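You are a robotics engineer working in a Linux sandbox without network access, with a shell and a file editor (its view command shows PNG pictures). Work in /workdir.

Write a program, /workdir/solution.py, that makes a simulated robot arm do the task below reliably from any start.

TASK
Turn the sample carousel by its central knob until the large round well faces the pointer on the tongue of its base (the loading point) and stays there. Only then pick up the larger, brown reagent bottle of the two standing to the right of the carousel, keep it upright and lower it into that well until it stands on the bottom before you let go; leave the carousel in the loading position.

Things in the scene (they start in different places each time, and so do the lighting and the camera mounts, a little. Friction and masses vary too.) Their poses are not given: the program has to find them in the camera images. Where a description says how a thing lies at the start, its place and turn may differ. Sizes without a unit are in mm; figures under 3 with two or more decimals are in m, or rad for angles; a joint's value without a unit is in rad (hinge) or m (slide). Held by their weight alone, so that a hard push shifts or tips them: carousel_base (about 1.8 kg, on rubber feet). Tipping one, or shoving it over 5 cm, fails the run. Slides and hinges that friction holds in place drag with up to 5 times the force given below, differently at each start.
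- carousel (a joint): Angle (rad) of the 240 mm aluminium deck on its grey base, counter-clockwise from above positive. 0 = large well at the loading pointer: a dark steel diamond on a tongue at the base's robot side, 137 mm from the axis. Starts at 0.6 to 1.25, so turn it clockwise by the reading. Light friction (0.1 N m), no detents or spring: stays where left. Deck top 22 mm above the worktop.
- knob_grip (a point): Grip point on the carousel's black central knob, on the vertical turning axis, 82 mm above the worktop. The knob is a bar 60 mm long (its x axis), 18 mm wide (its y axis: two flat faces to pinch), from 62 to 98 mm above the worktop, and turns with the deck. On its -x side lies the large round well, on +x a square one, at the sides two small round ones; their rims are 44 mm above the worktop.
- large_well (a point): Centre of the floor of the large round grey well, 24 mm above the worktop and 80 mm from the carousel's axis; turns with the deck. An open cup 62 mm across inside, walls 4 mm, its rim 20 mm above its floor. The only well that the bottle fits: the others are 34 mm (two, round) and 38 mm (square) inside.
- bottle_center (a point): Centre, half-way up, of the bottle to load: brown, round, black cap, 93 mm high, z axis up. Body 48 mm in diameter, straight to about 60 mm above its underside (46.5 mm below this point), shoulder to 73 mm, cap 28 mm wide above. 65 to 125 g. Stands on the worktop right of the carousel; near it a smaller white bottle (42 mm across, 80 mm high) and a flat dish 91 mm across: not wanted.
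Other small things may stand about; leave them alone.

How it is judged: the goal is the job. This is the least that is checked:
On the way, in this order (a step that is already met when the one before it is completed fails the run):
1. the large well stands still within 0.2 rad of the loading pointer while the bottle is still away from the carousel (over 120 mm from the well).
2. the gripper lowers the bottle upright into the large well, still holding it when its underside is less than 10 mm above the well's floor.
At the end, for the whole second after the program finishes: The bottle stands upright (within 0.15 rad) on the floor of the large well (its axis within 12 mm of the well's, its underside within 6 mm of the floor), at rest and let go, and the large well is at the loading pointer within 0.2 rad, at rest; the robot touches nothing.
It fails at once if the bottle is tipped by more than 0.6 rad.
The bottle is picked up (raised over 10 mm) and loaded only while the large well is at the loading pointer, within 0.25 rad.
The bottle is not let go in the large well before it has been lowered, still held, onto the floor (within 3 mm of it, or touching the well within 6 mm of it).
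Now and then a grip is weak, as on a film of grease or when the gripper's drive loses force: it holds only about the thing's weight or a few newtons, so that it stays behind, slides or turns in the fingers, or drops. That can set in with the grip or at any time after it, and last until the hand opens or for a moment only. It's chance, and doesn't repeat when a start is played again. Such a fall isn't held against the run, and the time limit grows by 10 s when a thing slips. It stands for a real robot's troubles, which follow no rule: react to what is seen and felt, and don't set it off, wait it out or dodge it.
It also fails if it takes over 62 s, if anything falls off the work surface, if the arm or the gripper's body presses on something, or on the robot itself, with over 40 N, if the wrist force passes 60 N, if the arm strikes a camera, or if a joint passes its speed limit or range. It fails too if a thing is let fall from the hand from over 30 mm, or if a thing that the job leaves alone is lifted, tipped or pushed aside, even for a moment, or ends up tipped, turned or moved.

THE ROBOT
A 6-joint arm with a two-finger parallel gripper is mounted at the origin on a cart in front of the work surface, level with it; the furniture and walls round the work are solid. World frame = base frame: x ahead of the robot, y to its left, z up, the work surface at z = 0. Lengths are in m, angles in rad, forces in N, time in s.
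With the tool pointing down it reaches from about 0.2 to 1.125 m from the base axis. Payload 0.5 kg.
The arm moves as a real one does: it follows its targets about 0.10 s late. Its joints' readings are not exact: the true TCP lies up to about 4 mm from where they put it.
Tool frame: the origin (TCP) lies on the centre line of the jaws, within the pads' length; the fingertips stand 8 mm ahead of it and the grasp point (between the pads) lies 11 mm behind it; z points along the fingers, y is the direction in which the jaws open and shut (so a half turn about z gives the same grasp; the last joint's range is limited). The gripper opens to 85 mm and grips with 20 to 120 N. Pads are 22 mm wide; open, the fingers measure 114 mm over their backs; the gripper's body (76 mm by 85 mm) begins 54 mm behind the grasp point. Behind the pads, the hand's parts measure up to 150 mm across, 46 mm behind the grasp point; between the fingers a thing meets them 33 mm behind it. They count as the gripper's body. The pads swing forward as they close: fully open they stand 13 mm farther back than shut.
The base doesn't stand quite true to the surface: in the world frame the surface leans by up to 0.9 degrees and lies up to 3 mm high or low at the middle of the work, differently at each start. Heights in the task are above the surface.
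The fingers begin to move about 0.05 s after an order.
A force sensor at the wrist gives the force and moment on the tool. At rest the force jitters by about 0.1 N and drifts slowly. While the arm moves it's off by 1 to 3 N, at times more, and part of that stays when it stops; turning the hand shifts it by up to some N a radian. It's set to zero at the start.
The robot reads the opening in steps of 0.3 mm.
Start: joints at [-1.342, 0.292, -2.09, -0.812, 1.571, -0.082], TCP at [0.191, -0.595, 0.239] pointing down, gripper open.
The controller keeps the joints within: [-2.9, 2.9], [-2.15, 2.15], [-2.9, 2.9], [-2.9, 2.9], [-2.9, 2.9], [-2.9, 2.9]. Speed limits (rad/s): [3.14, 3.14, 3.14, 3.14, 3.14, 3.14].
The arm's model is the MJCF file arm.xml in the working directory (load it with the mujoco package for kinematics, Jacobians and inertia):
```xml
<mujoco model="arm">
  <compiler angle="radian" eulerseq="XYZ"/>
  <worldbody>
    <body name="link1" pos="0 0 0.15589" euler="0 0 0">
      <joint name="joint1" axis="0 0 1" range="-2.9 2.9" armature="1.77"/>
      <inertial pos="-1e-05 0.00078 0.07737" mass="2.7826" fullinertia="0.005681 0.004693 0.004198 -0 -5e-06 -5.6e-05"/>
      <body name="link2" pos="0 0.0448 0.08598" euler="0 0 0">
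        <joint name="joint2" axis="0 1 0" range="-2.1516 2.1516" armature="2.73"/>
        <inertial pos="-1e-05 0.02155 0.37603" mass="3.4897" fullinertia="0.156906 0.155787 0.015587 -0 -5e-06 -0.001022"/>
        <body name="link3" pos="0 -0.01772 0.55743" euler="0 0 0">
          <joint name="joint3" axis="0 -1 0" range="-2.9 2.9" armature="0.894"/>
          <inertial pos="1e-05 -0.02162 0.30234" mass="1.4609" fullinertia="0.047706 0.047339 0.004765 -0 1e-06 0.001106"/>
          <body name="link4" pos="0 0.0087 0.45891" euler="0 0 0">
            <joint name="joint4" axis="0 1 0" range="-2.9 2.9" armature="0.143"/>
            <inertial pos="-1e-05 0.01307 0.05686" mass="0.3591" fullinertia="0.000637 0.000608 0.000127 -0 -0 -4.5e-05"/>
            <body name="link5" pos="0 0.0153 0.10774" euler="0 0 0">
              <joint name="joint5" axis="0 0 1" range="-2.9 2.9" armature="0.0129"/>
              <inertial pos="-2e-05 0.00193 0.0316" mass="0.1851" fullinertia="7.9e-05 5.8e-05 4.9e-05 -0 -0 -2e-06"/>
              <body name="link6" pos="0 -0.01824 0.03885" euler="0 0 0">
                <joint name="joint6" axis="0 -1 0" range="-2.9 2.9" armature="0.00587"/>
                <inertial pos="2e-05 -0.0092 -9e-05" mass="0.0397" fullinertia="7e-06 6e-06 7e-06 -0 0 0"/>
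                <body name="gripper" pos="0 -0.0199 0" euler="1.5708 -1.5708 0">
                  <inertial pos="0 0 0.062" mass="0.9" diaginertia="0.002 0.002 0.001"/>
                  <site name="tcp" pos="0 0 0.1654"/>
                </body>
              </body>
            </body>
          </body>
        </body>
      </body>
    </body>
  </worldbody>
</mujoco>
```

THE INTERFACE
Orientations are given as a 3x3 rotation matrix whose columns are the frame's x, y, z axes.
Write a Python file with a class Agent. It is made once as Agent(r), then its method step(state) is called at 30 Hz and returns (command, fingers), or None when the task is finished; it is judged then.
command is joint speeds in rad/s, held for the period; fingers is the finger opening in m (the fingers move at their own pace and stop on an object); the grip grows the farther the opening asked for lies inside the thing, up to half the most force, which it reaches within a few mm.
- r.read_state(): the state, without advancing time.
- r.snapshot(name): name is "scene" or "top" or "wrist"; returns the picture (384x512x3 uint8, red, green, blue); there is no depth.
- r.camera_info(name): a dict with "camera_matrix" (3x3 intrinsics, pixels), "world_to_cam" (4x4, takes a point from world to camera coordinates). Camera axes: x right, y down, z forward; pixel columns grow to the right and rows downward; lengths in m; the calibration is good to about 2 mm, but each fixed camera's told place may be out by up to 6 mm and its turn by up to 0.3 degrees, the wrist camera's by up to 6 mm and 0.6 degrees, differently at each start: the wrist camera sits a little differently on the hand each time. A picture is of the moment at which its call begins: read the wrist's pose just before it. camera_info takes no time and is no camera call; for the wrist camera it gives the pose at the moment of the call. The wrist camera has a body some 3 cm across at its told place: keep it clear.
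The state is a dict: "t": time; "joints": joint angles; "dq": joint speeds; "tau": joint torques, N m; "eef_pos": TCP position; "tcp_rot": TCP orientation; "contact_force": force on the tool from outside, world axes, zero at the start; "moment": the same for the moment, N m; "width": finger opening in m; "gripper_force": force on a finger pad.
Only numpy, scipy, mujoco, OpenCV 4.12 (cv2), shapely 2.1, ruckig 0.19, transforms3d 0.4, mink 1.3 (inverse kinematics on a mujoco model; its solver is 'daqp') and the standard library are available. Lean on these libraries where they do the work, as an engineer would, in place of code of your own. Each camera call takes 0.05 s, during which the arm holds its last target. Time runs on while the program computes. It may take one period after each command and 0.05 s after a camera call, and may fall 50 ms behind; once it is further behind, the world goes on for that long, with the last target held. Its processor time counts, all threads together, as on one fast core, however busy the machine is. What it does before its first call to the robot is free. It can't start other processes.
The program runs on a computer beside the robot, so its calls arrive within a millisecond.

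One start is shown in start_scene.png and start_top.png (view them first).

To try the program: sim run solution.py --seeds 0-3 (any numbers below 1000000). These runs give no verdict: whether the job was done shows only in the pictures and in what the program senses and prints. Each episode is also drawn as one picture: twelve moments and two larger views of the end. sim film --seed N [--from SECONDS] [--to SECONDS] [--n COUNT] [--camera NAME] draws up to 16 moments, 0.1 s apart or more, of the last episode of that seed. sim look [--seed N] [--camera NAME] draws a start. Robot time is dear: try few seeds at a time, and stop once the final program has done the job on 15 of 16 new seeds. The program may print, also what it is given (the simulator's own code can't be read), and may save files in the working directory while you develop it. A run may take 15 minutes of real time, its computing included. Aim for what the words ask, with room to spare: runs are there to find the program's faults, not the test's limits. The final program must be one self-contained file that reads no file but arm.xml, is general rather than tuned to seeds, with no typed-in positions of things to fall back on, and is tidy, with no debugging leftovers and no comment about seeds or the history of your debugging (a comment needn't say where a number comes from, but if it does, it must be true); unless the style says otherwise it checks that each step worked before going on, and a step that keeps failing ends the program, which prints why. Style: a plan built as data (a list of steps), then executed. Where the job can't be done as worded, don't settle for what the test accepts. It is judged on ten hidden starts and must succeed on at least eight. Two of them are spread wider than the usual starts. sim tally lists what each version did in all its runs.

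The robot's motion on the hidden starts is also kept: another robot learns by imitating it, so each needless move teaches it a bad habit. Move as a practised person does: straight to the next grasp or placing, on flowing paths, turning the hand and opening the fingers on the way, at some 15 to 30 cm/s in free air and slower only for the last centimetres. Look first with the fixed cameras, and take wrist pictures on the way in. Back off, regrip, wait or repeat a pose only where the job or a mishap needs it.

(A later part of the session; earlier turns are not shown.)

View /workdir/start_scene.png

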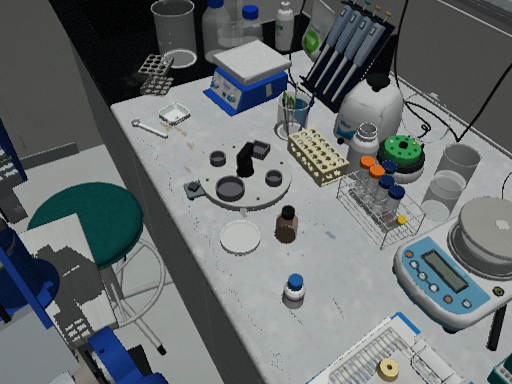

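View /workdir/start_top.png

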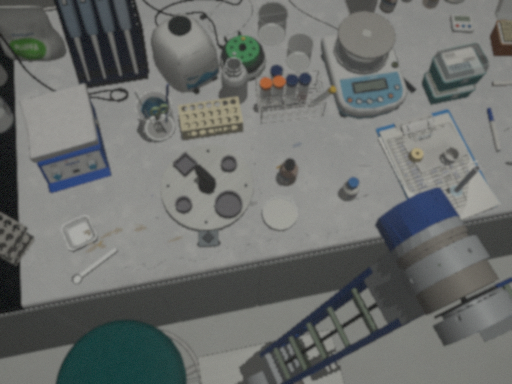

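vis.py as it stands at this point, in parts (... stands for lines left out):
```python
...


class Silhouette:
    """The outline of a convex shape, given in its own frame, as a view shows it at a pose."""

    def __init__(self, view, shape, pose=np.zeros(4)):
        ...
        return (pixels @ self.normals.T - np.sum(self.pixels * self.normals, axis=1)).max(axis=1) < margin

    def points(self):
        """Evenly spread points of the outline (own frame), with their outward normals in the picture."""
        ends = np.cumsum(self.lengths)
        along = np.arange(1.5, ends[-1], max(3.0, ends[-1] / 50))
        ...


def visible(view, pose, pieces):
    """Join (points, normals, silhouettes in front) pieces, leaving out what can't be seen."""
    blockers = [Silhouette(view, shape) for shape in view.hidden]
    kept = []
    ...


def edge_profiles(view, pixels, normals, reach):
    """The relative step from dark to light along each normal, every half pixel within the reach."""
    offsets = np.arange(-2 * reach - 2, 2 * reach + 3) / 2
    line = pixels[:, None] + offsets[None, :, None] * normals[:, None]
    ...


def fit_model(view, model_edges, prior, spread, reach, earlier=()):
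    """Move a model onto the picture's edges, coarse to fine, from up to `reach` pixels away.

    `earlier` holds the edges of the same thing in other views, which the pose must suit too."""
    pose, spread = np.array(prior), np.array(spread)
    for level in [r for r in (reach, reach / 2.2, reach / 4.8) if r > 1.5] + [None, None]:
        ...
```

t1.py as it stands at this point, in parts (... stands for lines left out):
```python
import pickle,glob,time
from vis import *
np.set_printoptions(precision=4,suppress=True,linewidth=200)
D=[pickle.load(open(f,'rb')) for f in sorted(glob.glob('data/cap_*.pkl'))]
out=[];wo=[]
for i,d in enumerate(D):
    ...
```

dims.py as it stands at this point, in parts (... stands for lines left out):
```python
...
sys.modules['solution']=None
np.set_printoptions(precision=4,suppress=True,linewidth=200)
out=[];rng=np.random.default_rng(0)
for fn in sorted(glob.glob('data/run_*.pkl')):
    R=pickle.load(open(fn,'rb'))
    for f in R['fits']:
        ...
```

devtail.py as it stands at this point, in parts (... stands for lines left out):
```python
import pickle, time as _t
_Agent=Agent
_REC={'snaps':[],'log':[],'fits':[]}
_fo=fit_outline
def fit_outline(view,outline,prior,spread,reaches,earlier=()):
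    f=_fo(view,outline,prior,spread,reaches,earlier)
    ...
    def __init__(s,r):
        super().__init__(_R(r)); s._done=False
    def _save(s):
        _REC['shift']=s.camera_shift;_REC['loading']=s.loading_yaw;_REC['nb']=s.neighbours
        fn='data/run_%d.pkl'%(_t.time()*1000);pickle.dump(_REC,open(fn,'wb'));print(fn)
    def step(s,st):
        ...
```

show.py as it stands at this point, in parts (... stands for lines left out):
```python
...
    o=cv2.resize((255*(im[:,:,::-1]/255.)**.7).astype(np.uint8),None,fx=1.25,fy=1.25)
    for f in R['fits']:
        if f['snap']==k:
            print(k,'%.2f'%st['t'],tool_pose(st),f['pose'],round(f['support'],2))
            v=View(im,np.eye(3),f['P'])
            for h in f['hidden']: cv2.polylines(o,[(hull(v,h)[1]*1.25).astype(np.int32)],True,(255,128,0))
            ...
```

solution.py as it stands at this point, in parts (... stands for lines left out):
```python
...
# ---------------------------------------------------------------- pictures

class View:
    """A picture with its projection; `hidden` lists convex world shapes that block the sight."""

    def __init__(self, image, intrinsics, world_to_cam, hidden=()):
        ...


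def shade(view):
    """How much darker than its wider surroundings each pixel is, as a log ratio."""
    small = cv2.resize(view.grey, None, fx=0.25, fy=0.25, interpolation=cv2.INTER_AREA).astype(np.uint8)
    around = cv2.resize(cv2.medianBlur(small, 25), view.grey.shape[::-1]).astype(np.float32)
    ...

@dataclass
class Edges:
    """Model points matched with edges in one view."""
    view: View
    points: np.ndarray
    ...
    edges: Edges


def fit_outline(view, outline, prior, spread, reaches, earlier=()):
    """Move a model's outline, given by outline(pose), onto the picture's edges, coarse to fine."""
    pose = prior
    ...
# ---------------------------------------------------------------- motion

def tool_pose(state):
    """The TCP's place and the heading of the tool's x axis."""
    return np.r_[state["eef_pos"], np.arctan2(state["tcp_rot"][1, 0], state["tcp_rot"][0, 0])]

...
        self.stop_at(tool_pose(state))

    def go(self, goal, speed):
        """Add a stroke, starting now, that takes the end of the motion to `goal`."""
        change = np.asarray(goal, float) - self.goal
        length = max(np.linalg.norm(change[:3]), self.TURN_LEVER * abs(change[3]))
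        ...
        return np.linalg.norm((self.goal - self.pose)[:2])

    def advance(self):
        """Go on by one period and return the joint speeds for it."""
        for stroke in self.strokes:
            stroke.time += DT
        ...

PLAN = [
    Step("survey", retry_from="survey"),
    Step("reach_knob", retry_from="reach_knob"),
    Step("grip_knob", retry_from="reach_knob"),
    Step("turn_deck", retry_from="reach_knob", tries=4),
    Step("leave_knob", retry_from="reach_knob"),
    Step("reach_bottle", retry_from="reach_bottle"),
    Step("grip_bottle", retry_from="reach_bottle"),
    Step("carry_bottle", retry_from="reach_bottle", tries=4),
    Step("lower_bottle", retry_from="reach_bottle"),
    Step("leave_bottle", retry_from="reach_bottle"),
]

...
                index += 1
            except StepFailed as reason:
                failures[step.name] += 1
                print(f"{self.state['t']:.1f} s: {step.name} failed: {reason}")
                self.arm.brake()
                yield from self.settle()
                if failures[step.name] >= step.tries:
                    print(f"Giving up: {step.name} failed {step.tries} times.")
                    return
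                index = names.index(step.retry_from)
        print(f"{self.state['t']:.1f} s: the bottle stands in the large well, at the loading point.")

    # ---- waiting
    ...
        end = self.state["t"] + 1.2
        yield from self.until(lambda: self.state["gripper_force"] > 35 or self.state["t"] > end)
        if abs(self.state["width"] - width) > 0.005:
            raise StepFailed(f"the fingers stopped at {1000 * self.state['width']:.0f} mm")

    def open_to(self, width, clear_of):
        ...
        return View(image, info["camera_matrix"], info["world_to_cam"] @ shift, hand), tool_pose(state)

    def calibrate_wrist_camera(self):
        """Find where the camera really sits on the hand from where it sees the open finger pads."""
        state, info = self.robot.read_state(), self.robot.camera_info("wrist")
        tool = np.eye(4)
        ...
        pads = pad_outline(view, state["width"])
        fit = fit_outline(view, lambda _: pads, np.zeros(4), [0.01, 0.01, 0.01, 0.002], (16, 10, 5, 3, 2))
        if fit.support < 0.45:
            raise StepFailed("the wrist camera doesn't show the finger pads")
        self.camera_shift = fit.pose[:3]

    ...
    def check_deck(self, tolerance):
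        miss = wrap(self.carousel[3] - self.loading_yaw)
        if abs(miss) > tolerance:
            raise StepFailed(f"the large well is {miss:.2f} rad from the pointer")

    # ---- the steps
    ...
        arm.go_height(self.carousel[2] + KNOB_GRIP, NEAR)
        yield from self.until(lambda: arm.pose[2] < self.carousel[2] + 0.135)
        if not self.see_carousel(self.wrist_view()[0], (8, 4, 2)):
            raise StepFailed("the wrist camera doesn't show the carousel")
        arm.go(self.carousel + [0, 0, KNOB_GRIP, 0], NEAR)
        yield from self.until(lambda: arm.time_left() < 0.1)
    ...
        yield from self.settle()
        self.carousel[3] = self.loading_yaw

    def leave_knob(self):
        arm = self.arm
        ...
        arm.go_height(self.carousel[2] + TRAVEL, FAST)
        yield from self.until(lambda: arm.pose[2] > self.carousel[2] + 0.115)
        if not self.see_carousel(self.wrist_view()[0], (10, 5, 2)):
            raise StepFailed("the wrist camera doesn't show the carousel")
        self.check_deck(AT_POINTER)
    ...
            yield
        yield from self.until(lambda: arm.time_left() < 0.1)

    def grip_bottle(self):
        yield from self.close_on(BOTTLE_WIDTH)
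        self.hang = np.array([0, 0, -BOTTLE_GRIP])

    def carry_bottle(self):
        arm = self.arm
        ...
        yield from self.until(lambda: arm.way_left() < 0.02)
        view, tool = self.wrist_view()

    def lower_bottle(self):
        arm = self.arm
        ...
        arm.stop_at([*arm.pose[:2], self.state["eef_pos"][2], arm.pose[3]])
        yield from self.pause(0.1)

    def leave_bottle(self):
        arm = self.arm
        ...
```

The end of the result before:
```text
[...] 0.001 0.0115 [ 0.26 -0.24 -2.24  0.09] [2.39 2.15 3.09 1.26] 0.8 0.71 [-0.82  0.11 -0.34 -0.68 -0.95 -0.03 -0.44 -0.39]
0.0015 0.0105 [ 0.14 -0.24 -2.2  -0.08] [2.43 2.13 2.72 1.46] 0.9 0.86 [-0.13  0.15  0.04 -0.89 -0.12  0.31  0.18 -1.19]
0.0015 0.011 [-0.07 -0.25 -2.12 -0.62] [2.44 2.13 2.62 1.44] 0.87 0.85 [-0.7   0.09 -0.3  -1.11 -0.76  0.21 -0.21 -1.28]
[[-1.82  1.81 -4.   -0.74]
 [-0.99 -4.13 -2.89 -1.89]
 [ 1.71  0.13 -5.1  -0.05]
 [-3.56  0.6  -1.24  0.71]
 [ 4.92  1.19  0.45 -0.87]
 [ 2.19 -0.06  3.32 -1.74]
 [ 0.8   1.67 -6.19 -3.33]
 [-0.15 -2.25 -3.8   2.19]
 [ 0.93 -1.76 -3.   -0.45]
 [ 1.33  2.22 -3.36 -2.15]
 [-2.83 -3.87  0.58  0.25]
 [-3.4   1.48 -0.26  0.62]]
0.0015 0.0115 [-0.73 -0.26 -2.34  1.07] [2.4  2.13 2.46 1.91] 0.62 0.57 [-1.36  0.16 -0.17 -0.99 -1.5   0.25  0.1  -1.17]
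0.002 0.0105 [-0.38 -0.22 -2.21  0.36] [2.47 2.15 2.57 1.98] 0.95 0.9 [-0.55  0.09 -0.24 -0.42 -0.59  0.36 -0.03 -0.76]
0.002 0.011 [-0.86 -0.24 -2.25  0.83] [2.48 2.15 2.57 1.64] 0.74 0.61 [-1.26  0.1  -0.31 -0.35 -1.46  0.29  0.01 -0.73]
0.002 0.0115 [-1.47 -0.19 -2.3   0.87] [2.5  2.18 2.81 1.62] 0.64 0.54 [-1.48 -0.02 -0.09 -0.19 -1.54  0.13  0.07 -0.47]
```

```bash
cd /workdir; cat > solution.py <<'E'
"""Turn the sample carousel to its loading point, then load the brown bottle into the large well.

The fixed cameras give rough poses. The wrist camera, calibrated on the finger pads, refines them on the
way in by fitting models of the things to the picture's edges. PLAN lists the steps; Agent executes it.
Lengths are in m, and a pose is (x, y, z, yaw).
"""
from collections import deque
from dataclasses import dataclass

import cv2
import mink
import mujoco
import numpy as np
from ruckig import ControlInterface, InputParameter, Ruckig, Trajectory
from shapely import LineString, MultiPoint, Point

cv2.setNumThreads(1)


# ---------------------------------------------------------------- the plan

@dataclass(frozen=True)
class Step:
    name: str               # the Agent's method that carries the step out and checks it
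    retry_from: str         # where to go on when it fails
    tries: int = 3
    mishap_only: bool = False


PLAN = [
    Step("survey", retry_from="survey"),
    Step("reach_knob", retry_from="reach_knob"),
    Step("grip_knob", retry_from="reach_knob"),
    Step("turn_deck", retry_from="reach_knob", tries=4),
    Step("leave_knob", retry_from="reach_knob"),
    Step("free_hand", retry_from="free_hand", mishap_only=True),
    Step("find_bottle", retry_from="find_bottle"),
    Step("reach_bottle", retry_from="free_hand"),
    Step("grip_bottle", retry_from="reach_bottle"),
    Step("lift_bottle", retry_from="free_hand", tries=4),
    Step("carry_bottle", retry_from="lift_bottle", tries=4),
    Step("lower_bottle", retry_from="lift_bottle", tries=4),
    Step("leave_bottle", retry_from="free_hand", tries=2),
]


class StepFailed(Exception):
    pass


# ---------------------------------------------------------------- shapes of the things

DECK_TOP, RIM_TOP, WELL_FLOOR, WELL_OFFSET = 0.022, 0.044, 0.024, 0.080
KNOB_TOP, KNOB_WIDTH = 0.098, 0.018
POINTER_OFFSET = 0.137
BOTTLE_TOP, BOTTLE_WIDTH, CAP_WIDTH = 0.093, 0.048, 0.028
WHITE_BOTTLE_TOP, WHITE_BOTTLE_WIDTH = 0.080, 0.042


def rot_z(angle):
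    c, s = np.cos(angle), np.sin(angle)
    return np.array([[c, -s, 0], [s, c, 0], [0, 0, 1]])


def placed(points, pose):
    """Points of a thing's own frame, in the world."""
    return points @ rot_z(pose[3]).T + pose[:3]


def ring(radius, z, x=0.0, y=0.0, n=32):
    a = np.arange(n) * 2 * np.pi / n
    return np.c_[x + radius * np.cos(a), y + radius * np.sin(a), np.full(n, z)]


def cylinder(radius, z0, z1):
    return np.vstack([ring(radius, z0), ring(radius, z1)])


def box(xs, ys, zs):
    return np.array([[x, y, z] for x in xs for y in ys for z in zs])


# Convex shapes, as their corners. RIMS holds the inner and outer edge of each well's rim.
RIMS = [(ring(r, RIM_TOP, x, y), ring(r + 0.004, RIM_TOP, x, y))
        for r, x, y in ((0.031, -WELL_OFFSET, 0), (0.017, 0, WELL_OFFSET), (0.017, 0, -WELL_OFFSET))]
RIMS.append(tuple(box((WELL_OFFSET - h, WELL_OFFSET + h), (-h, h), (RIM_TOP,)) for h in (0.019, 0.023)))
CUPS = [np.vstack([outer, outer - [0, 0, RIM_TOP - DECK_TOP]]) for _, outer in RIMS]
DECK = ring(0.120, DECK_TOP)
KNOB = box((-0.030, 0.030), (-KNOB_WIDTH / 2, KNOB_WIDTH / 2), (0.062, KNOB_TOP))
STEM = np.vstack([ring(0.022, DECK_TOP), ring(0.019, 0.062)])
POINTER = box((-0.010, 0.010), (-0.010, 0.010), (0.012, 0.024)) @ rot_z(np.pi / 4).T - [POINTER_OFFSET, 0, 0]
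CAP = cylinder(CAP_WIDTH / 2, 0.073, BOTTLE_TOP)
BODY = np.vstack([cylinder(BOTTLE_WIDTH / 2, 0.0, 0.060), ring(CAP_WIDTH / 2, 0.073)])


def hand_shapes(width):
    """Convex shapes (tool frame) round the parts of the hand that block the wrist camera's sight."""
    shapes = [box((-0.030, 0.018), (-0.045, 0.045), (-0.100, -0.060))]
    tip = 0.010 - 0.013 * (width / 0.085) ** 2
    for side in (-1, 1):
        inner, outer = side * (width / 2 - 0.001), side * (width / 2 + 0.014)
        shapes.append(box((-0.012, 0.012), (inner, outer), (tip - 0.045, tip)))
        shapes.append(np.vstack([box((-0.016, 0.016), (inner, outer + side * 0.010), (tip - 0.040,)),
                                 box((-0.016, 0.016), (side * 0.012, side * 0.070), (-0.080,))]))
    return shapes


# ---------------------------------------------------------------- fitting models to pictures

class View:
    """A picture with its projection; `hidden` lists convex world shapes that block the sight."""

    def __init__(self, image, intrinsics, world_to_cam, hidden=()):
        self.image = image
        self.projection = intrinsics @ world_to_cam[:3]
        self.hidden = list(hidden)
        self.grey = cv2.cvtColor(image, cv2.COLOR_RGB2GRAY).astype(np.float32)

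    def project(self, points):
        p = points @ self.projection[:, :3].T + self.projection[:, 3]
        return p[..., :2] / np.maximum(p[..., 2:], 1e-3)

    def sample(self, pixels, layer):
        return cv2.remap(layer, pixels.astype(np.float32), None, cv2.INTER_LINEAR, borderMode=cv2.BORDER_REPLICATE)

    def in_frame(self, pixels, margin):
        return np.all((pixels >= margin) & (pixels <= np.array(self.grey.shape[::-1]) - 1 - margin), axis=-1)

    def shade(self):
        """How much darker than its wider surroundings each pixel is, as a log ratio."""
        small = cv2.resize(self.grey, None, fx=0.25, fy=0.25, interpolation=cv2.INTER_AREA).astype(np.uint8)
        around = cv2.resize(cv2.medianBlur(small, 25), self.grey.shape[::-1]).astype(np.float32)
        return np.log(around + 8) - np.log(cv2.GaussianBlur(self.grey, (0, 0), 0.8) + 8)

    def log_colours(self):
        """Red, green and blue as logarithms, with the light's tint taken out."""
        colours = np.log(cv2.GaussianBlur(self.image.astype(np.float32), (0, 0), 0.8) + 8)
        coarse = colours[::6, ::6].reshape(-1, 3)
        return cv2.split(colours - np.median(coarse - coarse[:, 1:2], axis=0))


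class Silhouette:
    """The outline of a convex shape, given in its own frame, as a view shows it at a pose."""

    def __init__(self, view, shape, pose=(0, 0, 0, 0)):
        pixels = view.project(placed(shape, pose))
        order = cv2.convexHull(pixels.astype(np.float32), returnPoints=False)[:, 0]
        self.corners, self.pixels = shape[order], pixels[order]
        sides = np.roll(self.pixels, -1, axis=0) - self.pixels
        self.lengths = np.linalg.norm(sides, axis=1) + 1e-9
        self.normals = sides[:, ::-1] * [1, -1] / self.lengths[:, None]

    def covers(self, pixels, margin):
        return (pixels @ self.normals.T - np.sum(self.pixels * self.normals, axis=1)).max(axis=1) < margin

    def points(self):
        """Evenly spread points of the outline (own frame), with their outward normals in the picture."""
        ends = np.cumsum(self.lengths)
        along = np.arange(1.5, ends[-1], max(3.0, ends[-1] / 50))
        side = np.searchsorted(ends, along)
        share = ((ends[side] - along) / self.lengths[side])[:, None]
        return share * self.corners[side] + (1 - share) * np.roll(self.corners, -1, axis=0)[side], self.normals[side]


def visible(view, pose, pieces):
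    """Join (points, normals, silhouettes in front) pieces, leaving out what can't be seen."""
    blockers = [Silhouette(view, shape) for shape in view.hidden]
    kept = []
    for points, normals, in_front in pieces:
        pixels = view.project(placed(points, pose))
        keep = view.in_frame(pixels, 4)
        for other in in_front + blockers:
            keep &= ~other.covers(pixels, 2.5)
        kept.append((points[keep], normals[keep]))
    return tuple(np.vstack(column) for column in zip(*kept))


# A model gives the points where a thing shows a step from dark to light, and normals to the light side.

def carousel_edges(view, pose):
    knob, stem = Silhouette(view, KNOB, pose), Silhouette(view, STEM, pose)
    pieces = [(*knob.points(), [stem])]
    for cup, (inner, outer) in zip(CUPS, RIMS):
        pieces.append((*Silhouette(view, cup, pose).points(), [knob, stem]))
        for rim, outward in ((inner, 1), (outer, -1)):      # a wall, where it shows, is darker than the rim
            points, normals = Silhouette(view, rim, pose).points()
            wall = view.project(placed(points - [0, 0, 0.02], pose)) - view.project(placed(points, pose))
            shows = np.sum(wall * normals, axis=1) * outward < -2
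            pieces.append((points[shows], outward * normals[shows], [knob, stem]))
    return visible(view, pose, pieces)


def pointer_edges(view, pose):
    return visible(view, pose, [(*Silhouette(view, POINTER, pose).points(), [Silhouette(view, DECK, pose)])])


def bottle_edges(view, pose):
    cap = Silhouette(view, CAP, pose)
    return visible(view, pose, [(*cap.points(), []), (*Silhouette(view, BODY, pose).points(), [cap])])


def cap_edges(view, pose):
    return visible(view, pose, [(*Silhouette(view, CAP, pose).points(), [])])


def pad_edges(view, width):
    """The black pads of the fully open fingers, for a view that projects from the tool frame."""
    half, tip, rubber = 0.0107, -0.005, 0.0015
    along = np.linspace(0.1, 0.9, 12)[:, None]
    points, normals = [], []
    for side in (-1, 1):
        face, back = side * width / 2, side * (width / 2 + rubber)
        centre = view.project(np.array([0, face, tip - 0.015]))
        for ends in np.array([[[-half, face, tip - 0.020], [-half, face, tip]],
                              [[-half, face, tip], [half, face, tip]],
                              [[half, back, tip], [half, back, tip - 0.035]]]):
            start, end = view.project(ends)
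            normal = (end - start)[::-1] * [1, -1] / np.linalg.norm(end - start)
            points.append(ends[0] + along * (ends[1] - ends[0]))
            normals.append(np.tile(normal * np.sign(normal @ (start - centre)), (len(along), 1)))
    return np.vstack(points), np.vstack(normals)


@dataclass
class Matches:
    """Model points matched with edges in one view."""
    view: View
    points: np.ndarray
    normals: np.ndarray
    pixels: np.ndarray

    def misses(self, pose):
        return np.sum((self.view.project(placed(self.points, pose)) - self.pixels) * self.normals, axis=1)


@dataclass
class Fit:
    pose: np.ndarray
    support: float          # share of the model's visible points that the picture bears out
    matches: Matches = None


def edge_profiles(view, pixels, normals, reach):
    """The relative step from dark to light along each normal, every half pixel within the reach."""
    offsets = np.arange(-2 * reach - 2, 2 * reach + 3) / 2
    line = pixels[:, None] + offsets[None, :, None] * normals[:, None]
    sideways = normals[:, None, ::-1] * [1, -1]
    grey = sum(view.sample(line + s * sideways, view.grey) for s in (-1, 0, 1)) / 3
    return (grey[:, 4:] - grey[:, :-4]) / (2 * cv2.blur(grey, (7, 1))[:, 2:-2] + 16)


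def slopes(function, pose):
    return np.column_stack([(function(pose + d) - function(pose - d)) / 2e-4 for d in 1e-4 * np.eye(4)])


LATTICE = np.stack(np.meshgrid(*[np.linspace(-1, 1, 7)] * 4), axis=-1).reshape(-1, 4).astype(np.float32)


def best_nearby_pose(view, points, normals, pose, spread, reach):
    """Of a lattice of poses within about `reach` pixels, the one that puts the most points on edges."""
    every = max(1, len(points) // 130)
    points, normals = points[::every], normals[::every]
    limit = int(2 * reach) + 1
    merit = np.tanh(np.maximum(edge_profiles(view, view.project(placed(points, pose)), normals, limit), 0) / 0.12)
    merit = cv2.GaussianBlur(cv2.dilate(merit, np.ones((1, 2 * int(reach / 3) + 1))), (0, 1), reach / 3)
    jacobian = slopes(lambda p: np.sum(view.project(placed(points, p)) * normals, axis=1), pose)
    values, axes = np.linalg.eigh(jacobian.T @ jacobian / (len(points) * reach ** 2) + np.diag(spread ** -2.0))
    axes = axes / np.sqrt(values)
    half_pixels = np.rint(cv2.gemm(LATTICE, (2 * jacobian @ axes).T.astype(np.float32), 1, None, 0)).astype(np.int32)
    index = np.clip(half_pixels, -2 * limit, 2 * limit) + 2 * limit + np.arange(len(points)) * merit.shape[1]
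    score = merit.ravel()[index].mean(axis=1) - 0.003 * np.sum(LATTICE ** 2, axis=1)
    return pose + axes @ LATTICE[score.argmax()]


def match_edges(view, points, normals, pose):
    """Match each point with the edge within two pixels of it, if there is one."""
    pixels = view.project(placed(points, pose))
    profile = edge_profiles(view, pixels, normals, 2)
    rows, best = np.arange(len(pixels)), profile[:, 1:-1].argmax(axis=1) + 1
    a, b, c = (profile[rows, best + k] for k in (-1, 0, 1))
    offset = best / 2 - 2 + 0.25 * (a - c) / np.minimum(a - 2 * b + c, -1e-6)
    found = (b > 0.03) & (b >= a) & (b >= c)
    return Matches(view, points[found], normals[found], (pixels + offset[:, None] * normals)[found])


def solve_pose(all_matches, pose, prior, spread):
    """One robust Gauss-Newton step of a pose towards matched edges, held loosely to a prior."""
    def misses(p):
        return np.concatenate([m.misses(p) for m in all_matches])

    hold = np.diag(10 / spread ** 2)
    miss, jacobian, move = misses(pose), slopes(misses, pose), np.zeros(4)
    for _ in range(5):
        weighted = jacobian.T / (1 + (miss + jacobian @ move) ** 2)
        move = -np.linalg.solve(weighted @ jacobian + hold, weighted @ miss + hold @ (pose - prior))
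    return pose + move


def fit_model(view, model, prior, spread, reach, earlier=()):
    """Move a model onto the picture's edges, coarse to fine, from up to `reach` pixels away.

    `earlier` holds the same thing's matches in other views, which the pose must suit too."""
    pose, spread = np.array(prior), np.array(spread)
    for level in [r for r in (reach, reach / 2.2, reach / 4.8) if r > 1.5] + [None, None]:
        points, normals = model(view, pose)
        if len(points) < 10:
            return Fit(np.array(prior), 0.0)
        if level:
            pose = best_nearby_pose(view, points, normals, pose, spread, level)
        else:
            matches = match_edges(view, points, normals, pose)
            pose = solve_pose([matches, *earlier], pose, prior, spread)
    return Fit(pose, np.sum(np.abs(matches.misses(pose)) < 1.2) / len(points), matches)


# ---------------------------------------------------------------- searching the worktop

GRID_STEP = 0.004
GRID_X, GRID_Y = np.arange(0.20, 0.90, GRID_STEP), np.arange(-0.70, 0.55, GRID_STEP)


def flatten(view, layer, z):
    """A layer of the picture as it shows on the grid at height z; zero outside the picture."""
    plane = np.array([[0, GRID_STEP, GRID_X[0]], [GRID_STEP, 0, GRID_Y[0]], [0, 0, z], [0, 0, 1]])
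    return cv2.warpPerspective(layer, view.projection @ plane, (len(GRID_Y), len(GRID_X)),
                               flags=cv2.INTER_LINEAR | cv2.WARP_INVERSE_MAP)


def peaks(score, floor, count):
    """Places of the grid's highest local maxima above the floor, best first."""
    i, j = np.nonzero((score == cv2.dilate(score, np.ones((9, 9)))) & (score > floor))
    return np.c_[GRID_X[i], GRID_Y[j]][np.argsort(-score[i, j])[:count]]


def search_carousel(views):
    """Rough pose, or None: a black column in every view, with four dark wells round it on a light deck."""
    shades = [v.shade() for v in views]
    column = np.min([flatten(v, s, z) for v, s in zip(views, shades) for z in (0.04, 0.06, 0.08)], axis=0)
    wells = [inner[np.arange(8) * len(inner) // 8] - [0, 0, 0.008] for inner, _ in RIMS]
    bare_deck = [ring(r, DECK_TOP, n=4) @ rot_z(np.pi / 4).T for r in (0.085, 0.110)]
    pattern = np.vstack(wells + bare_deck)
    yaws = np.arange(-0.7, 2.3, 0.07)       # the large well is on the robot's side or to the right of it
    turned = np.array([pattern @ rot_z(a).T for a in yaws])
    shifts = box((-0.008, 0, 0.008), (-0.008, 0, 0.008), (0,))
    best_score, best_pose = 0.0, None
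    for x, y in peaks(column, 0.2, 14):
        points = (turned[None] + (shifts + [x, y, 0])[:, None, None]).reshape(-1, len(pattern), 3)
        dark = np.mean([np.minimum(v.sample(v.project(points), s), 0.9) for v, s in zip(views, shades)], axis=0)
        dark = dark.reshape(len(points), 5, 8).mean(axis=2)
        score = (dark[:, :4].min(axis=1) + dark[:, :4].mean(axis=1)) / 2 - dark[:, 4]
        k = score.argmax()
        if score[k] > best_score:
            best_score, best_pose = score[k], np.r_[shifts[k // len(yaws)] + [x, y, 0], yaws[k % len(yaws)]]
    return best_pose


def fit_pointer(view, carousel, yaw, reach):
    return fit_model(view, pointer_edges, np.r_[carousel[:3], yaw], (0.0005, 0.0005, 0.0005, 0.2), reach)


def search_pointer(sightings):
    """The deck yaw that puts the large well at the pointer, or None, from (view, carousel pose) pairs."""
    diamond = ring(0.006, 0.021, -POINTER_OFFSET, n=8)
    tongue = box((-0.135, -0.145, -0.152), (-0.017, 0.017), (0.010,))
    beside = box((-0.140, -0.155), (-0.042, 0.042), (0.0,))
    weights = np.concatenate([np.full(len(p), w / len(p)) for p, w in ((diamond, 1), (tongue, 0.3), (beside, -0.5))])
    yaws = np.arange(-1.3, 1.3, 0.01)
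    turned = np.array([np.vstack([diamond, tongue, beside]) @ rot_z(a).T for a in yaws])
    score = sum(v.sample(v.project(turned + pose[:3]), v.shade()) @ weights for v, pose in sightings)
    fits = [fit_pointer(v, pose, yaws[score.argmax()] - 0.03, 7) for v, pose in sightings]
    found = [f.pose[3] for f in fits if f.support > 0.55]
    return np.mean(found) if found else None


def search_bottle(views, heights):
    """Pose of the upright brown bottle, standing at one of the heights, or None."""
    layers = []
    for view in views:
        r, g, b = view.log_colours()
        red, dark = r - (g + b) / 2, view.shade()
        brown = np.min([4 * red, 3 * dark, 4 * red - 2.5 * np.abs(g - b) + 0.2], axis=0)
        layers.append((np.clip(dark - np.maximum(red, 0), 0, 2), np.clip(brown, 0, 1)))
    best = Fit(None, 0.62)
    for z in heights:
        score = sum(cv2.blur(flatten(view, black, z + 0.085), (3, 3))
                    * np.max([cv2.blur(flatten(view, brown, z + h), (3, 3)) for h in (0.02, 0.035, 0.05)], axis=0)
                    for view, (black, brown) in zip(views, layers))
        for place in peaks(score, max(0.2, 0.5 * score.max()), 3):
            fits = [fit_model(v, bottle_edges, np.r_[place, z, 0], (0.015, 0.015, 0.002, 0.01), 12) for v in views]
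            fit = max(fits, key=lambda f: f.support)
            if fit.support > 0.62:
                best = max(best, fit, key=lambda f: f.support)
                break
    return best.pose


def search_blue_caps(view):
    """Places where the white bottle may stand, going by its blue cap."""
    r, _, b = view.log_colours()
    blue = np.clip(flatten(view, b - r, WHITE_BOTTLE_TOP - 0.007), 0, 1)
    return peaks(cv2.blur(blue, (5, 5)) - cv2.blur(blue, (21, 21)), 0.25, 40)


# ---------------------------------------------------------------- motion

DT = 1 / 30


def tool_pose(state):
    """The TCP's place and the heading of the tool's x axis."""
    return np.r_[state["eef_pos"], np.arctan2(state["tcp_rot"][1, 0], state["tcp_rot"][0, 0])]


class Stroke:
    """A straight, jerk-limited move by `change`; or, when braking, a stop from the velocity `change`."""

    def __init__(self, change, limits, braking=False):
        request = InputParameter(1)
        request.max_velocity, request.max_acceleration, request.max_jerk = ([v] for v in limits)
        if braking:
            request.control_interface = ControlInterface.Velocity
            request.current_velocity = [1.0]
        else:
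            request.target_position = [1.0]
        self.profile = Trajectory(1)
        Ruckig(1).calculate(request, self.profile)
        self.change = change
        self.time = 0.0

    def time_left(self):
        return self.profile.duration - self.time

    def way_left(self):
        end, now = (self.profile.at_time(t)[0][0] for t in (self.profile.duration, self.time))
        return self.change * (end - now)


class Arm:
    """Leads the downward-pointing tool along the sum of its strokes; where they overlap, corners are rounded."""
    ACCELERATION, JERK = 0.8, 6.0
    TURN_LEVER = 0.2        # travel that counts as much as one radian of turning
    JOINT_SPEED = 2.2
    LAG = 3                 # periods

    def __init__(self):
        self.configuration = mink.Configuration(mujoco.MjModel.from_xml_path("arm.xml"))
        self.task = mink.FrameTask("tcp", "site", position_cost=1.0, orientation_cost=1.0)
        self.strokes = []
        self.pose = self.goal = self.velocity = None
        self.recent = deque(maxlen=self.LAG + 1)
        self.trim = np.zeros(3)

    def start(self, state):
        self.configuration.update(state["joints"])
        self.stop_at(tool_pose(state))

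    def go(self, goal, speed):
        """Add a stroke, starting now, that takes the end of the motion to `goal`."""
        change = np.asarray(goal, float) - self.goal
        length = max(np.linalg.norm(change[:3]), self.TURN_LEVER * abs(change[3]))
        if length > 1e-5:
            self.strokes.append(Stroke(change, np.array([speed, self.ACCELERATION, self.JERK]) / length))
            self.goal = self.goal + change

    def go_level(self, place, yaw, speed):
        self.go([*place[:2], self.goal[2], yaw], speed)

    def go_height(self, z, speed):
        self.go([*self.goal[:2], z, self.goal[3]], speed)

    def brake(self):
        self.strokes = [Stroke(self.velocity, (2.0, 5.0, 80.0), braking=True)]
        self.goal = self.pose + self.strokes[0].way_left()

    def stop_at(self, pose):
        self.strokes = []
        self.pose, self.goal, self.velocity = np.array(pose), np.array(pose), np.zeros(4)

    def time_left(self):
        return max((s.time_left() for s in self.strokes), default=0.0)

    def level_way_left(self):
        return np.linalg.norm((self.goal - self.pose)[:2])

    def hold_line(self, state):
        """Trim out the sideways stray of a tool that moves straight down through free air."""
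        if np.linalg.norm((self.recent[0] - self.pose)[:2]) < 0.002:
            self.trim[:2] = np.clip(self.trim[:2] + 0.1 * (self.recent[0][:2] - state["eef_pos"][:2]), -0.004, 0.004)

    def advance(self):
        """Go on by one period and return the joint speeds for it."""
        for stroke in self.strokes:
            stroke.time += DT
        self.strokes = [s for s in self.strokes if s.time_left() > 0]
        pose = self.goal - sum((s.way_left() for s in self.strokes), np.zeros(4))
        self.pose, self.velocity = pose, (pose - self.pose) / DT
        self.recent.append(pose)
        if self.velocity[2] > 0.02:
            self.trim *= 0.8
        rotation = mink.SO3.from_matrix(rot_z(pose[3]) @ np.diag([1.0, -1.0, -1.0]))
        self.task.set_target(mink.SE3.from_rotation_and_translation(rotation, pose[:3] + self.trim))
        before = self.configuration.q
        for _ in range(2):
            self.configuration.integrate_inplace(
                mink.solve_ik(self.configuration, [self.task], DT, "daqp", damping=1e-8), DT)
        speeds = (self.configuration.q - before) / DT
        speeds /= max(1.0, np.abs(speeds).max() / self.JOINT_SPEED)
        self.configuration.update(before + speeds * DT)
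        return speeds


# ---------------------------------------------------------------- the job

FAST, CARRY, NEAR, CREEP = 0.30, 0.22, 0.13, 0.015      # speeds, m/s
KNOB_GRIP = 0.077       # TCP over the worktop: the fingertips stay above the knob's stem
BOTTLE_GRIP = 0.053     # TCP over the bottle's underside: pads on the body, cap short of the palm
TRAVEL = 0.160          # TCP over the worktop: the fingers clear the knob and the bottles
CLEARANCE = 0.020       # of the carried bottle from the things it passes
OPEN_FOR_KNOB, OPEN_FOR_BOTTLE = 0.046, 0.072
FIRM = 35.0             # N on a pad


def no_check():
    pass


class Agent:
    def __init__(self, r):
        self.robot = r
        self.arm = Arm()
        self.state = None
        self.fingers = 0.085
        self.camera_shift = np.zeros(3)     # tool frame; corrects the wrist camera's told place
        self.carousel = None                # pose of the deck, with z at the worktop
        self.loading_yaw = None             # the deck's yaw with the large well at the pointer
        self.bottle = None                  # pose of the bottle's underside where it last stood
        self.white_bottles = []             # places where the white bottle may stand
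        self.held_width = None
        self.hang = None                    # from the TCP to the held bottle's underside, by the hand's heading
        self.hang_doubt = None              # how much lower than that it may hang
        self.run = self.execute(PLAN)

    def step(self, state):
        if self.state is None:
            self.arm.start(state)
        self.state = state
        try:
            next(self.run)
        except StopIteration:
            return None
        return self.arm.advance(), self.fingers

    def execute(self, plan):
        """Run the steps in order; each yields once per control period."""
        names = [step.name for step in plan]
        failures = dict.fromkeys(names, 0)
        index = 0
        while index < len(plan):
            step = plan[index]
            try:
                yield from getattr(self, step.name)() or ()
                index += 1
                while index < len(plan) and plan[index].mishap_only:
                    index += 1
            except StepFailed as reason:
                failures[step.name] += 1
                print(f"{self.state['t']:.1f} s: {step.name} failed: {reason}")
                self.arm.brake()
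                yield from self.settle()
                if failures[step.name] >= step.tries:
                    print(f"Giving up: {step.name} failed {step.tries} times.")
                    return
                index = names.index(step.retry_from)
        print(f"{self.state['t']:.1f} s: the bottle stands in the large well, at the loading point.")

    # ---- moving and feeling

    def until(self, done, check=no_check):
        while not done():
            yield
            check()

    def pause(self, seconds, check=no_check):
        end = self.state["t"] + seconds
        yield from self.until(lambda: self.state["t"] >= end, check)

    def settle(self, check=no_check):
        yield from self.until(lambda: not self.arm.strokes, check)
        yield from self.pause(0.09, check)

    def descend(self, done, force, check=no_check):
        """Follow a downward move until `done`. Stops and returns True if pushed back by `force` before that."""
        readings = [self.state["contact_force"][2]]
        while not done():
            self.arm.hold_line(self.state)
            yield
            check()
            readings.append(self.state["contact_force"][2])
            if readings[-1] - np.median(readings) > force:
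                self.arm.stop_at([*self.arm.pose[:2], self.state["eef_pos"][2], self.arm.pose[3]])
                return True
        return False

    def set_down(self, surface, check=no_check):
        """Lower the held bottle until it bears on something; returns its height then over `surface`."""
        arm = self.arm
        touch = surface - self.hang[2]
        arm.go_height(min(arm.goal[2], touch + self.hang_doubt), NEAR)
        if not (yield from self.descend(lambda: arm.time_left() < 0.15, 4.0, check)):
            arm.go_height(touch - self.hang_doubt - 0.008, CREEP)
            if not (yield from self.descend(lambda: not arm.strokes, 3.5, check)):
                raise StepFailed("nothing bears the bottle")
        return self.state["eef_pos"][2] - touch

    def close_on(self, width):
        """Shut the fingers and check that they firmly hold something of about that width."""
        self.fingers = 0.0
        end = self.state["t"] + 0.7
        yield from self.until(lambda: self.state["gripper_force"] > FIRM or self.state["t"] > end)
        if abs(self.state["width"] - width) > 0.006:
            raise StepFailed(f"the fingers stopped at {1000 * self.state['width']:.0f} mm")
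        if self.state["gripper_force"] <= FIRM:
            raise StepFailed("the grip is weak")
        yield
        self.held_width = self.state["width"]

    def open_to(self, width):
        """Set the opening; if something is held, wait until the fingers are clear of it."""
        shut, self.fingers = self.fingers == 0.0, width
        if shut:
            clear, end = min(self.state["width"] + 0.008, width - 0.001), self.state["t"] + 1.0
            yield from self.until(lambda: self.state["width"] > clear or self.state["t"] > end)

    def holding(self):
        return self.fingers == 0.0 and self.state["width"] > CAP_WIDTH / 2

    def check_hold(self):
        if abs(self.state["width"] - self.held_width) > 0.004:
            raise StepFailed(f"it slips: the opening has gone to {1000 * self.state['width']:.0f} mm")

    def allow_for_slip(self):
        """Work out from the opening how far the bottle has slid down: to its shoulder or to its cap."""
        if abs(self.state["width"] - self.held_width) > 0.004:
            self.held_width = self.state["width"]
            self.hang[2] = -np.interp(self.held_width, (0.029, 0.031, 0.045), (0.088, 0.078, 0.063))
            self.hang_doubt = 0.010

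    # ---- looking

    def fixed_view(self, name):
        info = self.robot.camera_info(name)
        return View(self.robot.snapshot(name), info["camera_matrix"], info["world_to_cam"])

    def wrist_view(self):
        state, info = self.robot.read_state(), self.robot.camera_info("wrist")
        image = self.robot.snapshot("wrist")
        shift = np.eye(4)
        shift[:3, 3] = state["tcp_rot"] @ self.camera_shift
        hand = [shape @ state["tcp_rot"].T + state["eef_pos"] for shape in hand_shapes(state["width"])]
        return View(image, info["camera_matrix"], info["world_to_cam"] @ shift, hand)

    def calibrate_wrist_camera(self):
        """Find where the camera really sits on the hand from where it sees the open finger pads."""
        state, info = self.robot.read_state(), self.robot.camera_info("wrist")
        tool = np.eye(4)
        tool[:3, :3], tool[:3, 3] = state["tcp_rot"], state["eef_pos"]
        view = View(self.robot.snapshot("wrist"), info["camera_matrix"], info["world_to_cam"] @ tool)
        fit = fit_model(view, lambda v, _: pad_edges(v, state["width"]), np.zeros(4), (0.01, 0.01, 0.01, 0.005), 16)
        if fit.support < 0.6:
            raise StepFailed("the wrist camera doesn't show the finger pads")
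        self.camera_shift = fit.pose[:3]

    def see_carousel(self, view, reach):
        """Refit the carousel, trying other turns of the deck if it isn't as expected."""
        for turn in (0, 0.2, -0.2, 0.4, -0.4, 0.6):
            fit = fit_model(view, carousel_edges, self.carousel + [0, 0, 0, turn], (0.02, 0.02, 0.01, 0.12), reach)
            if fit.support > 0.55:
                self.carousel = fit.pose
                return
            reach = 16
        raise StepFailed("the wrist camera doesn't show the carousel")

    def see_bottle(self, reach, earlier):
        fit = fit_model(self.wrist_view(), bottle_edges, self.bottle, (0.02, 0.02, 0.008, 0.01), reach, earlier)
        if fit.support > 0.5:
            self.bottle = fit.pose
            earlier.append(fit.matches)

    def check_deck(self, tolerance):
        miss = self.carousel[3] - self.loading_yaw
        if abs(miss) > tolerance:
            raise StepFailed(f"the large well is {miss:.2f} rad from the pointer")

    # ---- places and routes

    def well(self):
        return placed(np.array([-WELL_OFFSET, 0, WELL_FLOOR]), self.carousel)

    def knob_outline(self):
        return MultiPoint(placed(KNOB, self.carousel)[:, :2]).convex_hull

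    def white_outlines(self):
        return [Point(place).buffer(WHITE_BOTTLE_WIDTH / 2) for place in self.white_bottles]

    def grasp_yaw(self):
        """The heading nearest to the loading one at which the open fingers have room round the bottle."""
        neighbours = [self.knob_outline(), *self.white_outlines()]

        def room(yaw):
            fingers = box((-0.014, 0.014), (-0.052, 0.052), (0,))
            outline = MultiPoint(placed(fingers, np.r_[self.bottle[:3], yaw])[:, :2]).convex_hull
            return min(CLEARANCE, *(outline.distance(thing) for thing in neighbours))

        return max((self.loading_yaw + turn for turn in sorted(np.arange(-6, 7) * 0.2, key=abs)), key=room)

    def carry_route(self):
        """Places to pass on the way to the well, round the knob, and the height for the bottle's underside."""
        here, route = self.arm.goal[:2], [self.well()[:2]]
        margin = BOTTLE_WIDTH / 2 + CLEARANCE
        if LineString([here, *route]).distance(self.knob_outline()) < margin:
            side = np.sign((here - self.carousel[:2]) @ rot_z(self.carousel[3])[:2, 1])
            route.insert(0, placed(np.array([-0.9 * WELL_OFFSET, side * 0.07, 0]), self.carousel)[:2])
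        over_white = any(LineString([here, *route]).distance(w) < margin + 0.01 for w in self.white_outlines())
        return route, self.carousel[2] + (WHITE_BOTTLE_TOP if over_white else RIM_TOP) + CLEARANCE

    # ---- the steps

    def survey(self):
        self.calibrate_wrist_camera()
        views = [self.fixed_view("scene"), self.fixed_view("top")]
        rough = search_carousel(views)
        if rough is None:
            raise StepFailed("the fixed cameras don't show the carousel")
        fits = [fit_model(view, carousel_edges, rough, (0.02, 0.02, 0.002, 0.1), 6) for view in views]
        sightings = [(view, fit.pose) for view, fit in zip(views, fits) if fit.support > 0.55]
        self.loading_yaw = search_pointer(sightings) if sightings else None
        if self.loading_yaw is None:
            raise StepFailed("the fixed cameras don't show the carousel and its pointer clearly")
        self.carousel = np.mean([pose for _, pose in sightings], axis=0)
        self.bottle = search_bottle(views, [0.0])
        self.white_bottles = search_blue_caps(views[0])

    def reach_knob(self):
        arm = self.arm
        yield from self.open_to(OPEN_FOR_KNOB if self.held_width is None else OPEN_FOR_BOTTLE)
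        if np.linalg.norm((arm.goal - self.carousel)[:2]) > 0.02:
            arm.go(self.carousel + [0, 0, TRAVEL + 0.015, 0], FAST)
            yield from self.until(lambda: arm.level_way_left() < 0.05)
            view = self.wrist_view()
            self.see_carousel(view, 16)
            pointer = fit_pointer(view, self.carousel, self.loading_yaw, 8)
            if pointer.support > 0.8:
                self.loading_yaw = pointer.pose[3]
            arm.go_level(self.carousel, self.carousel[3], NEAR)
            arm.go_height(self.carousel[2] + KNOB_GRIP, NEAR)
            yield from self.until(lambda: arm.pose[2] < self.carousel[2] + 0.135)
        self.see_carousel(self.wrist_view(), 6)
        arm.go(self.carousel + [0, 0, KNOB_GRIP, 0], NEAR)
        if (yield from self.descend(lambda: arm.time_left() < 0.1, 10.0)):
            arm.go_height(self.carousel[2] + TRAVEL, NEAR)
            yield from self.settle()
            raise StepFailed("the fingers met something")

    def grip_knob(self):
        yield from self.close_on(KNOB_WIDTH)

    def turn_deck(self):
        arm = self.arm
        arm.go_level(arm.goal, self.loading_yaw, 0.22)
        try:
            yield from self.settle(self.check_hold)
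        finally:
            self.carousel[3] = tool_pose(self.state)[3]

    def leave_knob(self):
        arm = self.arm
        yield from self.open_to(OPEN_FOR_BOTTLE)
        arm.go_height(self.carousel[2] + TRAVEL, FAST)
        yield from self.until(lambda: arm.pose[2] > self.carousel[2] + KNOB_TOP + 0.018)
        self.see_carousel(self.wrist_view(), 8)
        self.check_deck(0.07)

    def free_hand(self):
        """Put the bottle back if it is still held, and draw up to look for it afresh."""
        arm = self.arm
        if self.holding():
            self.allow_for_slip()
            arm.go_level(self.bottle - np.r_[rot_z(arm.goal[3]) @ self.hang, 0], arm.goal[3], NEAR)
            yield from self.set_down(self.bottle[2])
        yield from self.open_to(OPEN_FOR_BOTTLE)
        arm.go_height(max(arm.goal[2], self.carousel[2] + TRAVEL + 0.01), CARRY)
        yield from self.settle()
        self.bottle = None

    def find_bottle(self):
        if self.bottle is None:
            heights = [self.carousel[2], self.carousel[2] + WELL_FLOOR]
            self.bottle = search_bottle([self.wrist_view(), self.fixed_view("scene"), self.fixed_view("top")], heights)
        if self.bottle is None:
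            raise StepFailed("no camera shows the brown bottle standing upright")

    def reach_bottle(self):
        arm, yaw, sightings = self.arm, self.grasp_yaw(), []
        yield from self.open_to(OPEN_FOR_BOTTLE)
        arm.go_level(self.bottle, yaw, FAST)
        yield from self.until(lambda: arm.level_way_left() < 0.06)
        self.see_bottle(20, sightings)
        arm.go_level(self.bottle, yaw, NEAR)
        yield from self.until(lambda: arm.level_way_left() < 0.025)
        arm.go_height(self.bottle[2] + BOTTLE_GRIP, NEAR)
        yield from self.until(lambda: arm.pose[2] < self.bottle[2] + 0.125)
        self.see_bottle(6 if sightings else 20, sightings)
        if not sightings:
            raise StepFailed("the wrist camera doesn't show the bottle")
        arm.go([*self.bottle[:2], self.bottle[2] + BOTTLE_GRIP, yaw], NEAR)
        if (yield from self.descend(lambda: arm.time_left() < 0.07, 6.0)):
            if arm.pose[2] > self.bottle[2] + BOTTLE_GRIP + 0.008:
                raise StepFailed("the fingers met something")
            arm.go_height(arm.pose[2] + 0.002, NEAR)        # the palm has met the cap
            self.bottle[2] = arm.goal[2] - BOTTLE_GRIP

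    def grip_bottle(self):
        yield from self.close_on(BOTTLE_WIDTH - 0.002)
        tool = tool_pose(self.state)
        self.hang = (self.bottle[:3] - tool[:3]) @ rot_z(tool[3]) * [1, 0, 1]       # the jaws centre it in y
        self.hang_doubt = 0.003

    def lift_bottle(self):
        arm = self.arm
        if not self.holding():
            raise StepFailed("the bottle is out of the hand")
        self.allow_for_slip()
        over_its_place = np.linalg.norm((arm.goal - self.bottle)[:2]) < 0.02
        height = self.carry_route()[1] - self.hang[2] + self.hang_doubt
        arm.go_height(height, CARRY)
        yield from self.until(lambda: arm.pose[2] > height - 0.025, self.check_hold if over_its_place else no_check)
        if over_its_place and self.state["gripper_force"] < FIRM / 2:
            raise StepFailed("the grip is weak")

    def carry_bottle(self):
        arm, yaw = self.arm, self.loading_yaw

        def over(place):
            return place[:2] - (rot_z(yaw) @ self.hang)[:2]

        *by_way_of, well = self.carry_route()[0]
        for place in by_way_of:
            arm.go_level(over(place), yaw, CARRY)
            yield from self.until(lambda: arm.time_left() < 0.4, self.check_hold)
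        arm.go_level(over(well), yaw, CARRY)
        yield from self.until(lambda: arm.level_way_left() < 0.025, self.check_hold)

        tool = tool_pose(self.robot.read_state())
        view = self.wrist_view()
        held = np.r_[placed(self.hang, tool), 0]
        cap = fit_model(view, cap_edges, held, (0.003, 0.003, 0.010, 0.01), 14)
        if cap.support > 0.6 and self.held_width > BOTTLE_WIDTH - 0.008:
            held = cap.pose
            self.hang = (held[:3] - tool[:3]) @ rot_z(tool[3])
        view.hidden += [placed(CAP, held), placed(BODY, held)]
        self.see_carousel(view, 6)
        self.check_deck(0.15)
        arm.go_level(over(self.well()), yaw, NEAR)
        yield from self.until(lambda: arm.level_way_left() < 0.012, self.check_hold)

    def lower_bottle(self):
        height = yield from self.set_down(self.well()[2], self.check_hold)
        if height > (RIM_TOP - WELL_FLOOR) * 0.65:
            raise StepFailed("the bottle has met the well's rim")

    def leave_bottle(self):
        arm = self.arm
        yield from self.open_to(OPEN_FOR_BOTTLE)
        arm.go_height(self.well()[2] + BOTTLE_TOP + 0.03, FAST)
        yield from self.settle()
        view = self.wrist_view()
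        cap = fit_model(view, cap_edges, np.r_[self.well(), 0], (0.008, 0.008, 0.004, 0.01), 14)
        view.hidden += [placed(CAP, cap.pose), placed(BODY, cap.pose)]
        self.see_carousel(view, 6)
        if cap.support < 0.5 or np.linalg.norm(cap.pose[:3] - self.well()) > 0.011:
            raise StepFailed("the bottle isn't seen standing in the well")
        self.check_deck(0.15)
E
sed -i 's/_fo=fit_outline/_fo=fit_model/; s/def fit_outline(/def fit_model(/; s/f.edges/f.matches/g; s/dict(snap=/dict(model=outline.__name__,snap=/; s/s.neighbours/s.white_bottles/' devtail.py
sed -i "s/print(k,'%.2f'%st\['t'\],/print(k,'%.2f'%st['t'],f['model'],/; s/,R\['nb'\])/)/" show.py
cat > t1.py <<'E'
import pickle,glob,time,sys
import solution as S
from solution import *
np.set_printoptions(precision=3,suppress=True,linewidth=200)
D=[pickle.load(open(f,'rb')) for f in sorted(glob.glob('data/cap_*.pkl'))]
for f in sorted(glob.glob('data/run_*.pkl')):
    sn=pickle.load(open(f,'rb'))['snaps'][:3]
    D.append({'st':sn[0][1],**{n:(im,ci) for n,st,ci,im in sn}})
fm=S.fit_model;L=[]
def rec(*a): f=fm(*a);L.append((a[1].__name__[:3],round(float(f.support),2)));return f
S.fit_model=rec
class R:
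    def __init__(s,d):s.d=d
    def read_state(s):return s.d['st']
    def snapshot(s,n):return s.d[n][0]
    def camera_info(s,n):return s.d[n][1]
sh=[]
for d in D:
    a=Agent(R(d));L.clear();t=time.process_time();a.survey();t=time.process_time()-t
    w=[p for p in a.white_bottles if .36<p[0]<.7 and -.45<p[1]<.15];sh.append(a.camera_shift)
    print(a.carousel,'%.2f %.2f'%(a.loading_yaw,a.carousel[3]-a.loading_yaw),a.bottle[:2],np.array(w).ravel(),'%.2f'%t,' '.join('%s %.2f'%l for l in L))
print(np.mean(sh,0)*1000,np.std(sh,0)*1000)
E
python t1.py
```

```text
[0.525 0.126 0.    0.785] -0.34 1.13 [ 0.548 -0.127] [ 0.544 -0.304] 0.21 <la 0.99 car 0.95 car 0.74 poi 1.00 poi 1.00 bot 0.95 bot 0.58
[ 0.541  0.19  -0.     1.112] 0.33 0.79 [ 0.476 -0.038] [ 0.652 -0.204  0.6   -0.448  0.692 -0.364  0.692 -0.448] 0.20 <la 1.00 car 0.94 car 0.76 poi 0.00 poi 1.00 bot 0.85 bot 0.64
[ 0.532  0.158 -0.     0.726] 0.06 0.66 [ 0.408 -0.359] [ 0.648 -0.244  0.596 -0.448  0.692 -0.36   0.688 -0.448] 1.32 <la 1.00 car 0.85 car 0.74 poi 0.00 poi 1.00 bot 0.73 bot 0.48
[ 0.571  0.175 -0.     0.71 ] -0.28 0.99 [ 0.58  -0.237] [ 0.524 -0.168  0.592 -0.444] 1.45 <la 0.99 car 0.89 car 0.74 poi 0.00 poi 0.73 bot 0.76 bot 0.71
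[ 0.533  0.062 -0.     0.488] -0.15 0.63 [ 0.522 -0.213] [ 0.472 -0.148  0.596 -0.448  0.692 -0.364  0.684 -0.388  0.68  -0.42 ] 1.45 <la 1.00 car 0.83 car 0.76 poi 1.00 poi 1.00 bot 0.77 bot 0.65
[ 0.546  0.047 -0.     0.7  ] -0.29 0.99 [ 0.631 -0.209] [ 0.484 -0.116  0.596 -0.444  0.688 -0.448  0.692 -0.36 ] 1.35 <la 1.00 car 0.97 car 0.65 poi 1.00 poi 1.00 bot 0.88 bot 0.69
[ 0.522  0.074 -0.     1.158] -0.08 1.24 [ 0.57  -0.212] [ 0.476 -0.124  0.604 -0.444  0.692 -0.448] 1.13 <la 1.00 car 0.91 car 0.88 poi 1.00 poi 1.00 bot 0.98 bot 0.66
[ 0.527  0.14  -0.     1.367] 0.20 1.16 [ 0.578 -0.334] [ 0.456 -0.332  0.6   -0.448  0.696 -0.364  0.692 -0.388] 0.75 <la 0.99 car 0.94 car 0.73 poi 1.00 poi 1.00 bot 0.98 bot 0.69
[ 0.573  0.159 -0.     0.606] -0.19 0.79 [ 0.468 -0.216] [ 0.556 -0.224  0.588 -0.448  0.684 -0.364] 1.21 <la 0.99 car 0.96 car 0.75 poi 0.00 poi 1.00 bot 0.81 bot 0.67
[ 0.517  0.141 -0.     1.257] 0.19 1.06 [ 0.621 -0.032] [ 0.48  -0.296  0.596 -0.44   0.692 -0.356  0.688 -0.444] 1.28 <la 1.00 car 0.87 car 0.74 poi 1.00 poi 1.00 bot 0.82 bot 0.66
[ 0.548  0.028 -0.     0.683] -0.24 0.93 [ 0.466 -0.177] [ 0.628 -0.196  0.596 -0.444  0.688 -0.448] 1.28 <la 1.00 car 0.95 car 0.80 poi 1.00 poi 1.00 bot 0.93 bot 0.78
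[ 0.512  0.022 -0.     0.369] -0.32 0.69 [ 0.512 -0.193] [ 0.456 -0.284  0.592 -0.448  0.684 -0.364] 1.26 <la 1.00 car 0.87 car 0.71 poi 1.00 poi 0.64 bot 0.86 bot 0.67
[ 0.541  0.19  -0.     1.115] 0.33 0.79 [ 0.476 -0.038] [ 0.652 -0.204  0.6   -0.448  0.692 -0.364  0.692 -0.448] 0.66 <la 0.99 car 0.93 car 0.76 poi 0.00 poi 1.00 bot 0.85 bot 0.70
[0.525 0.126 0.    0.785] -0.34 1.13 [ 0.548 -0.127] [ 0.544 -0.304] 0.41 <la 0.99 car 0.95 car 0.73 poi 1.00 poi 1.00 bot 0.95 bot 0.64
[-0.068 -0.373 -1.914] [2.34  2.293 2.395]
```

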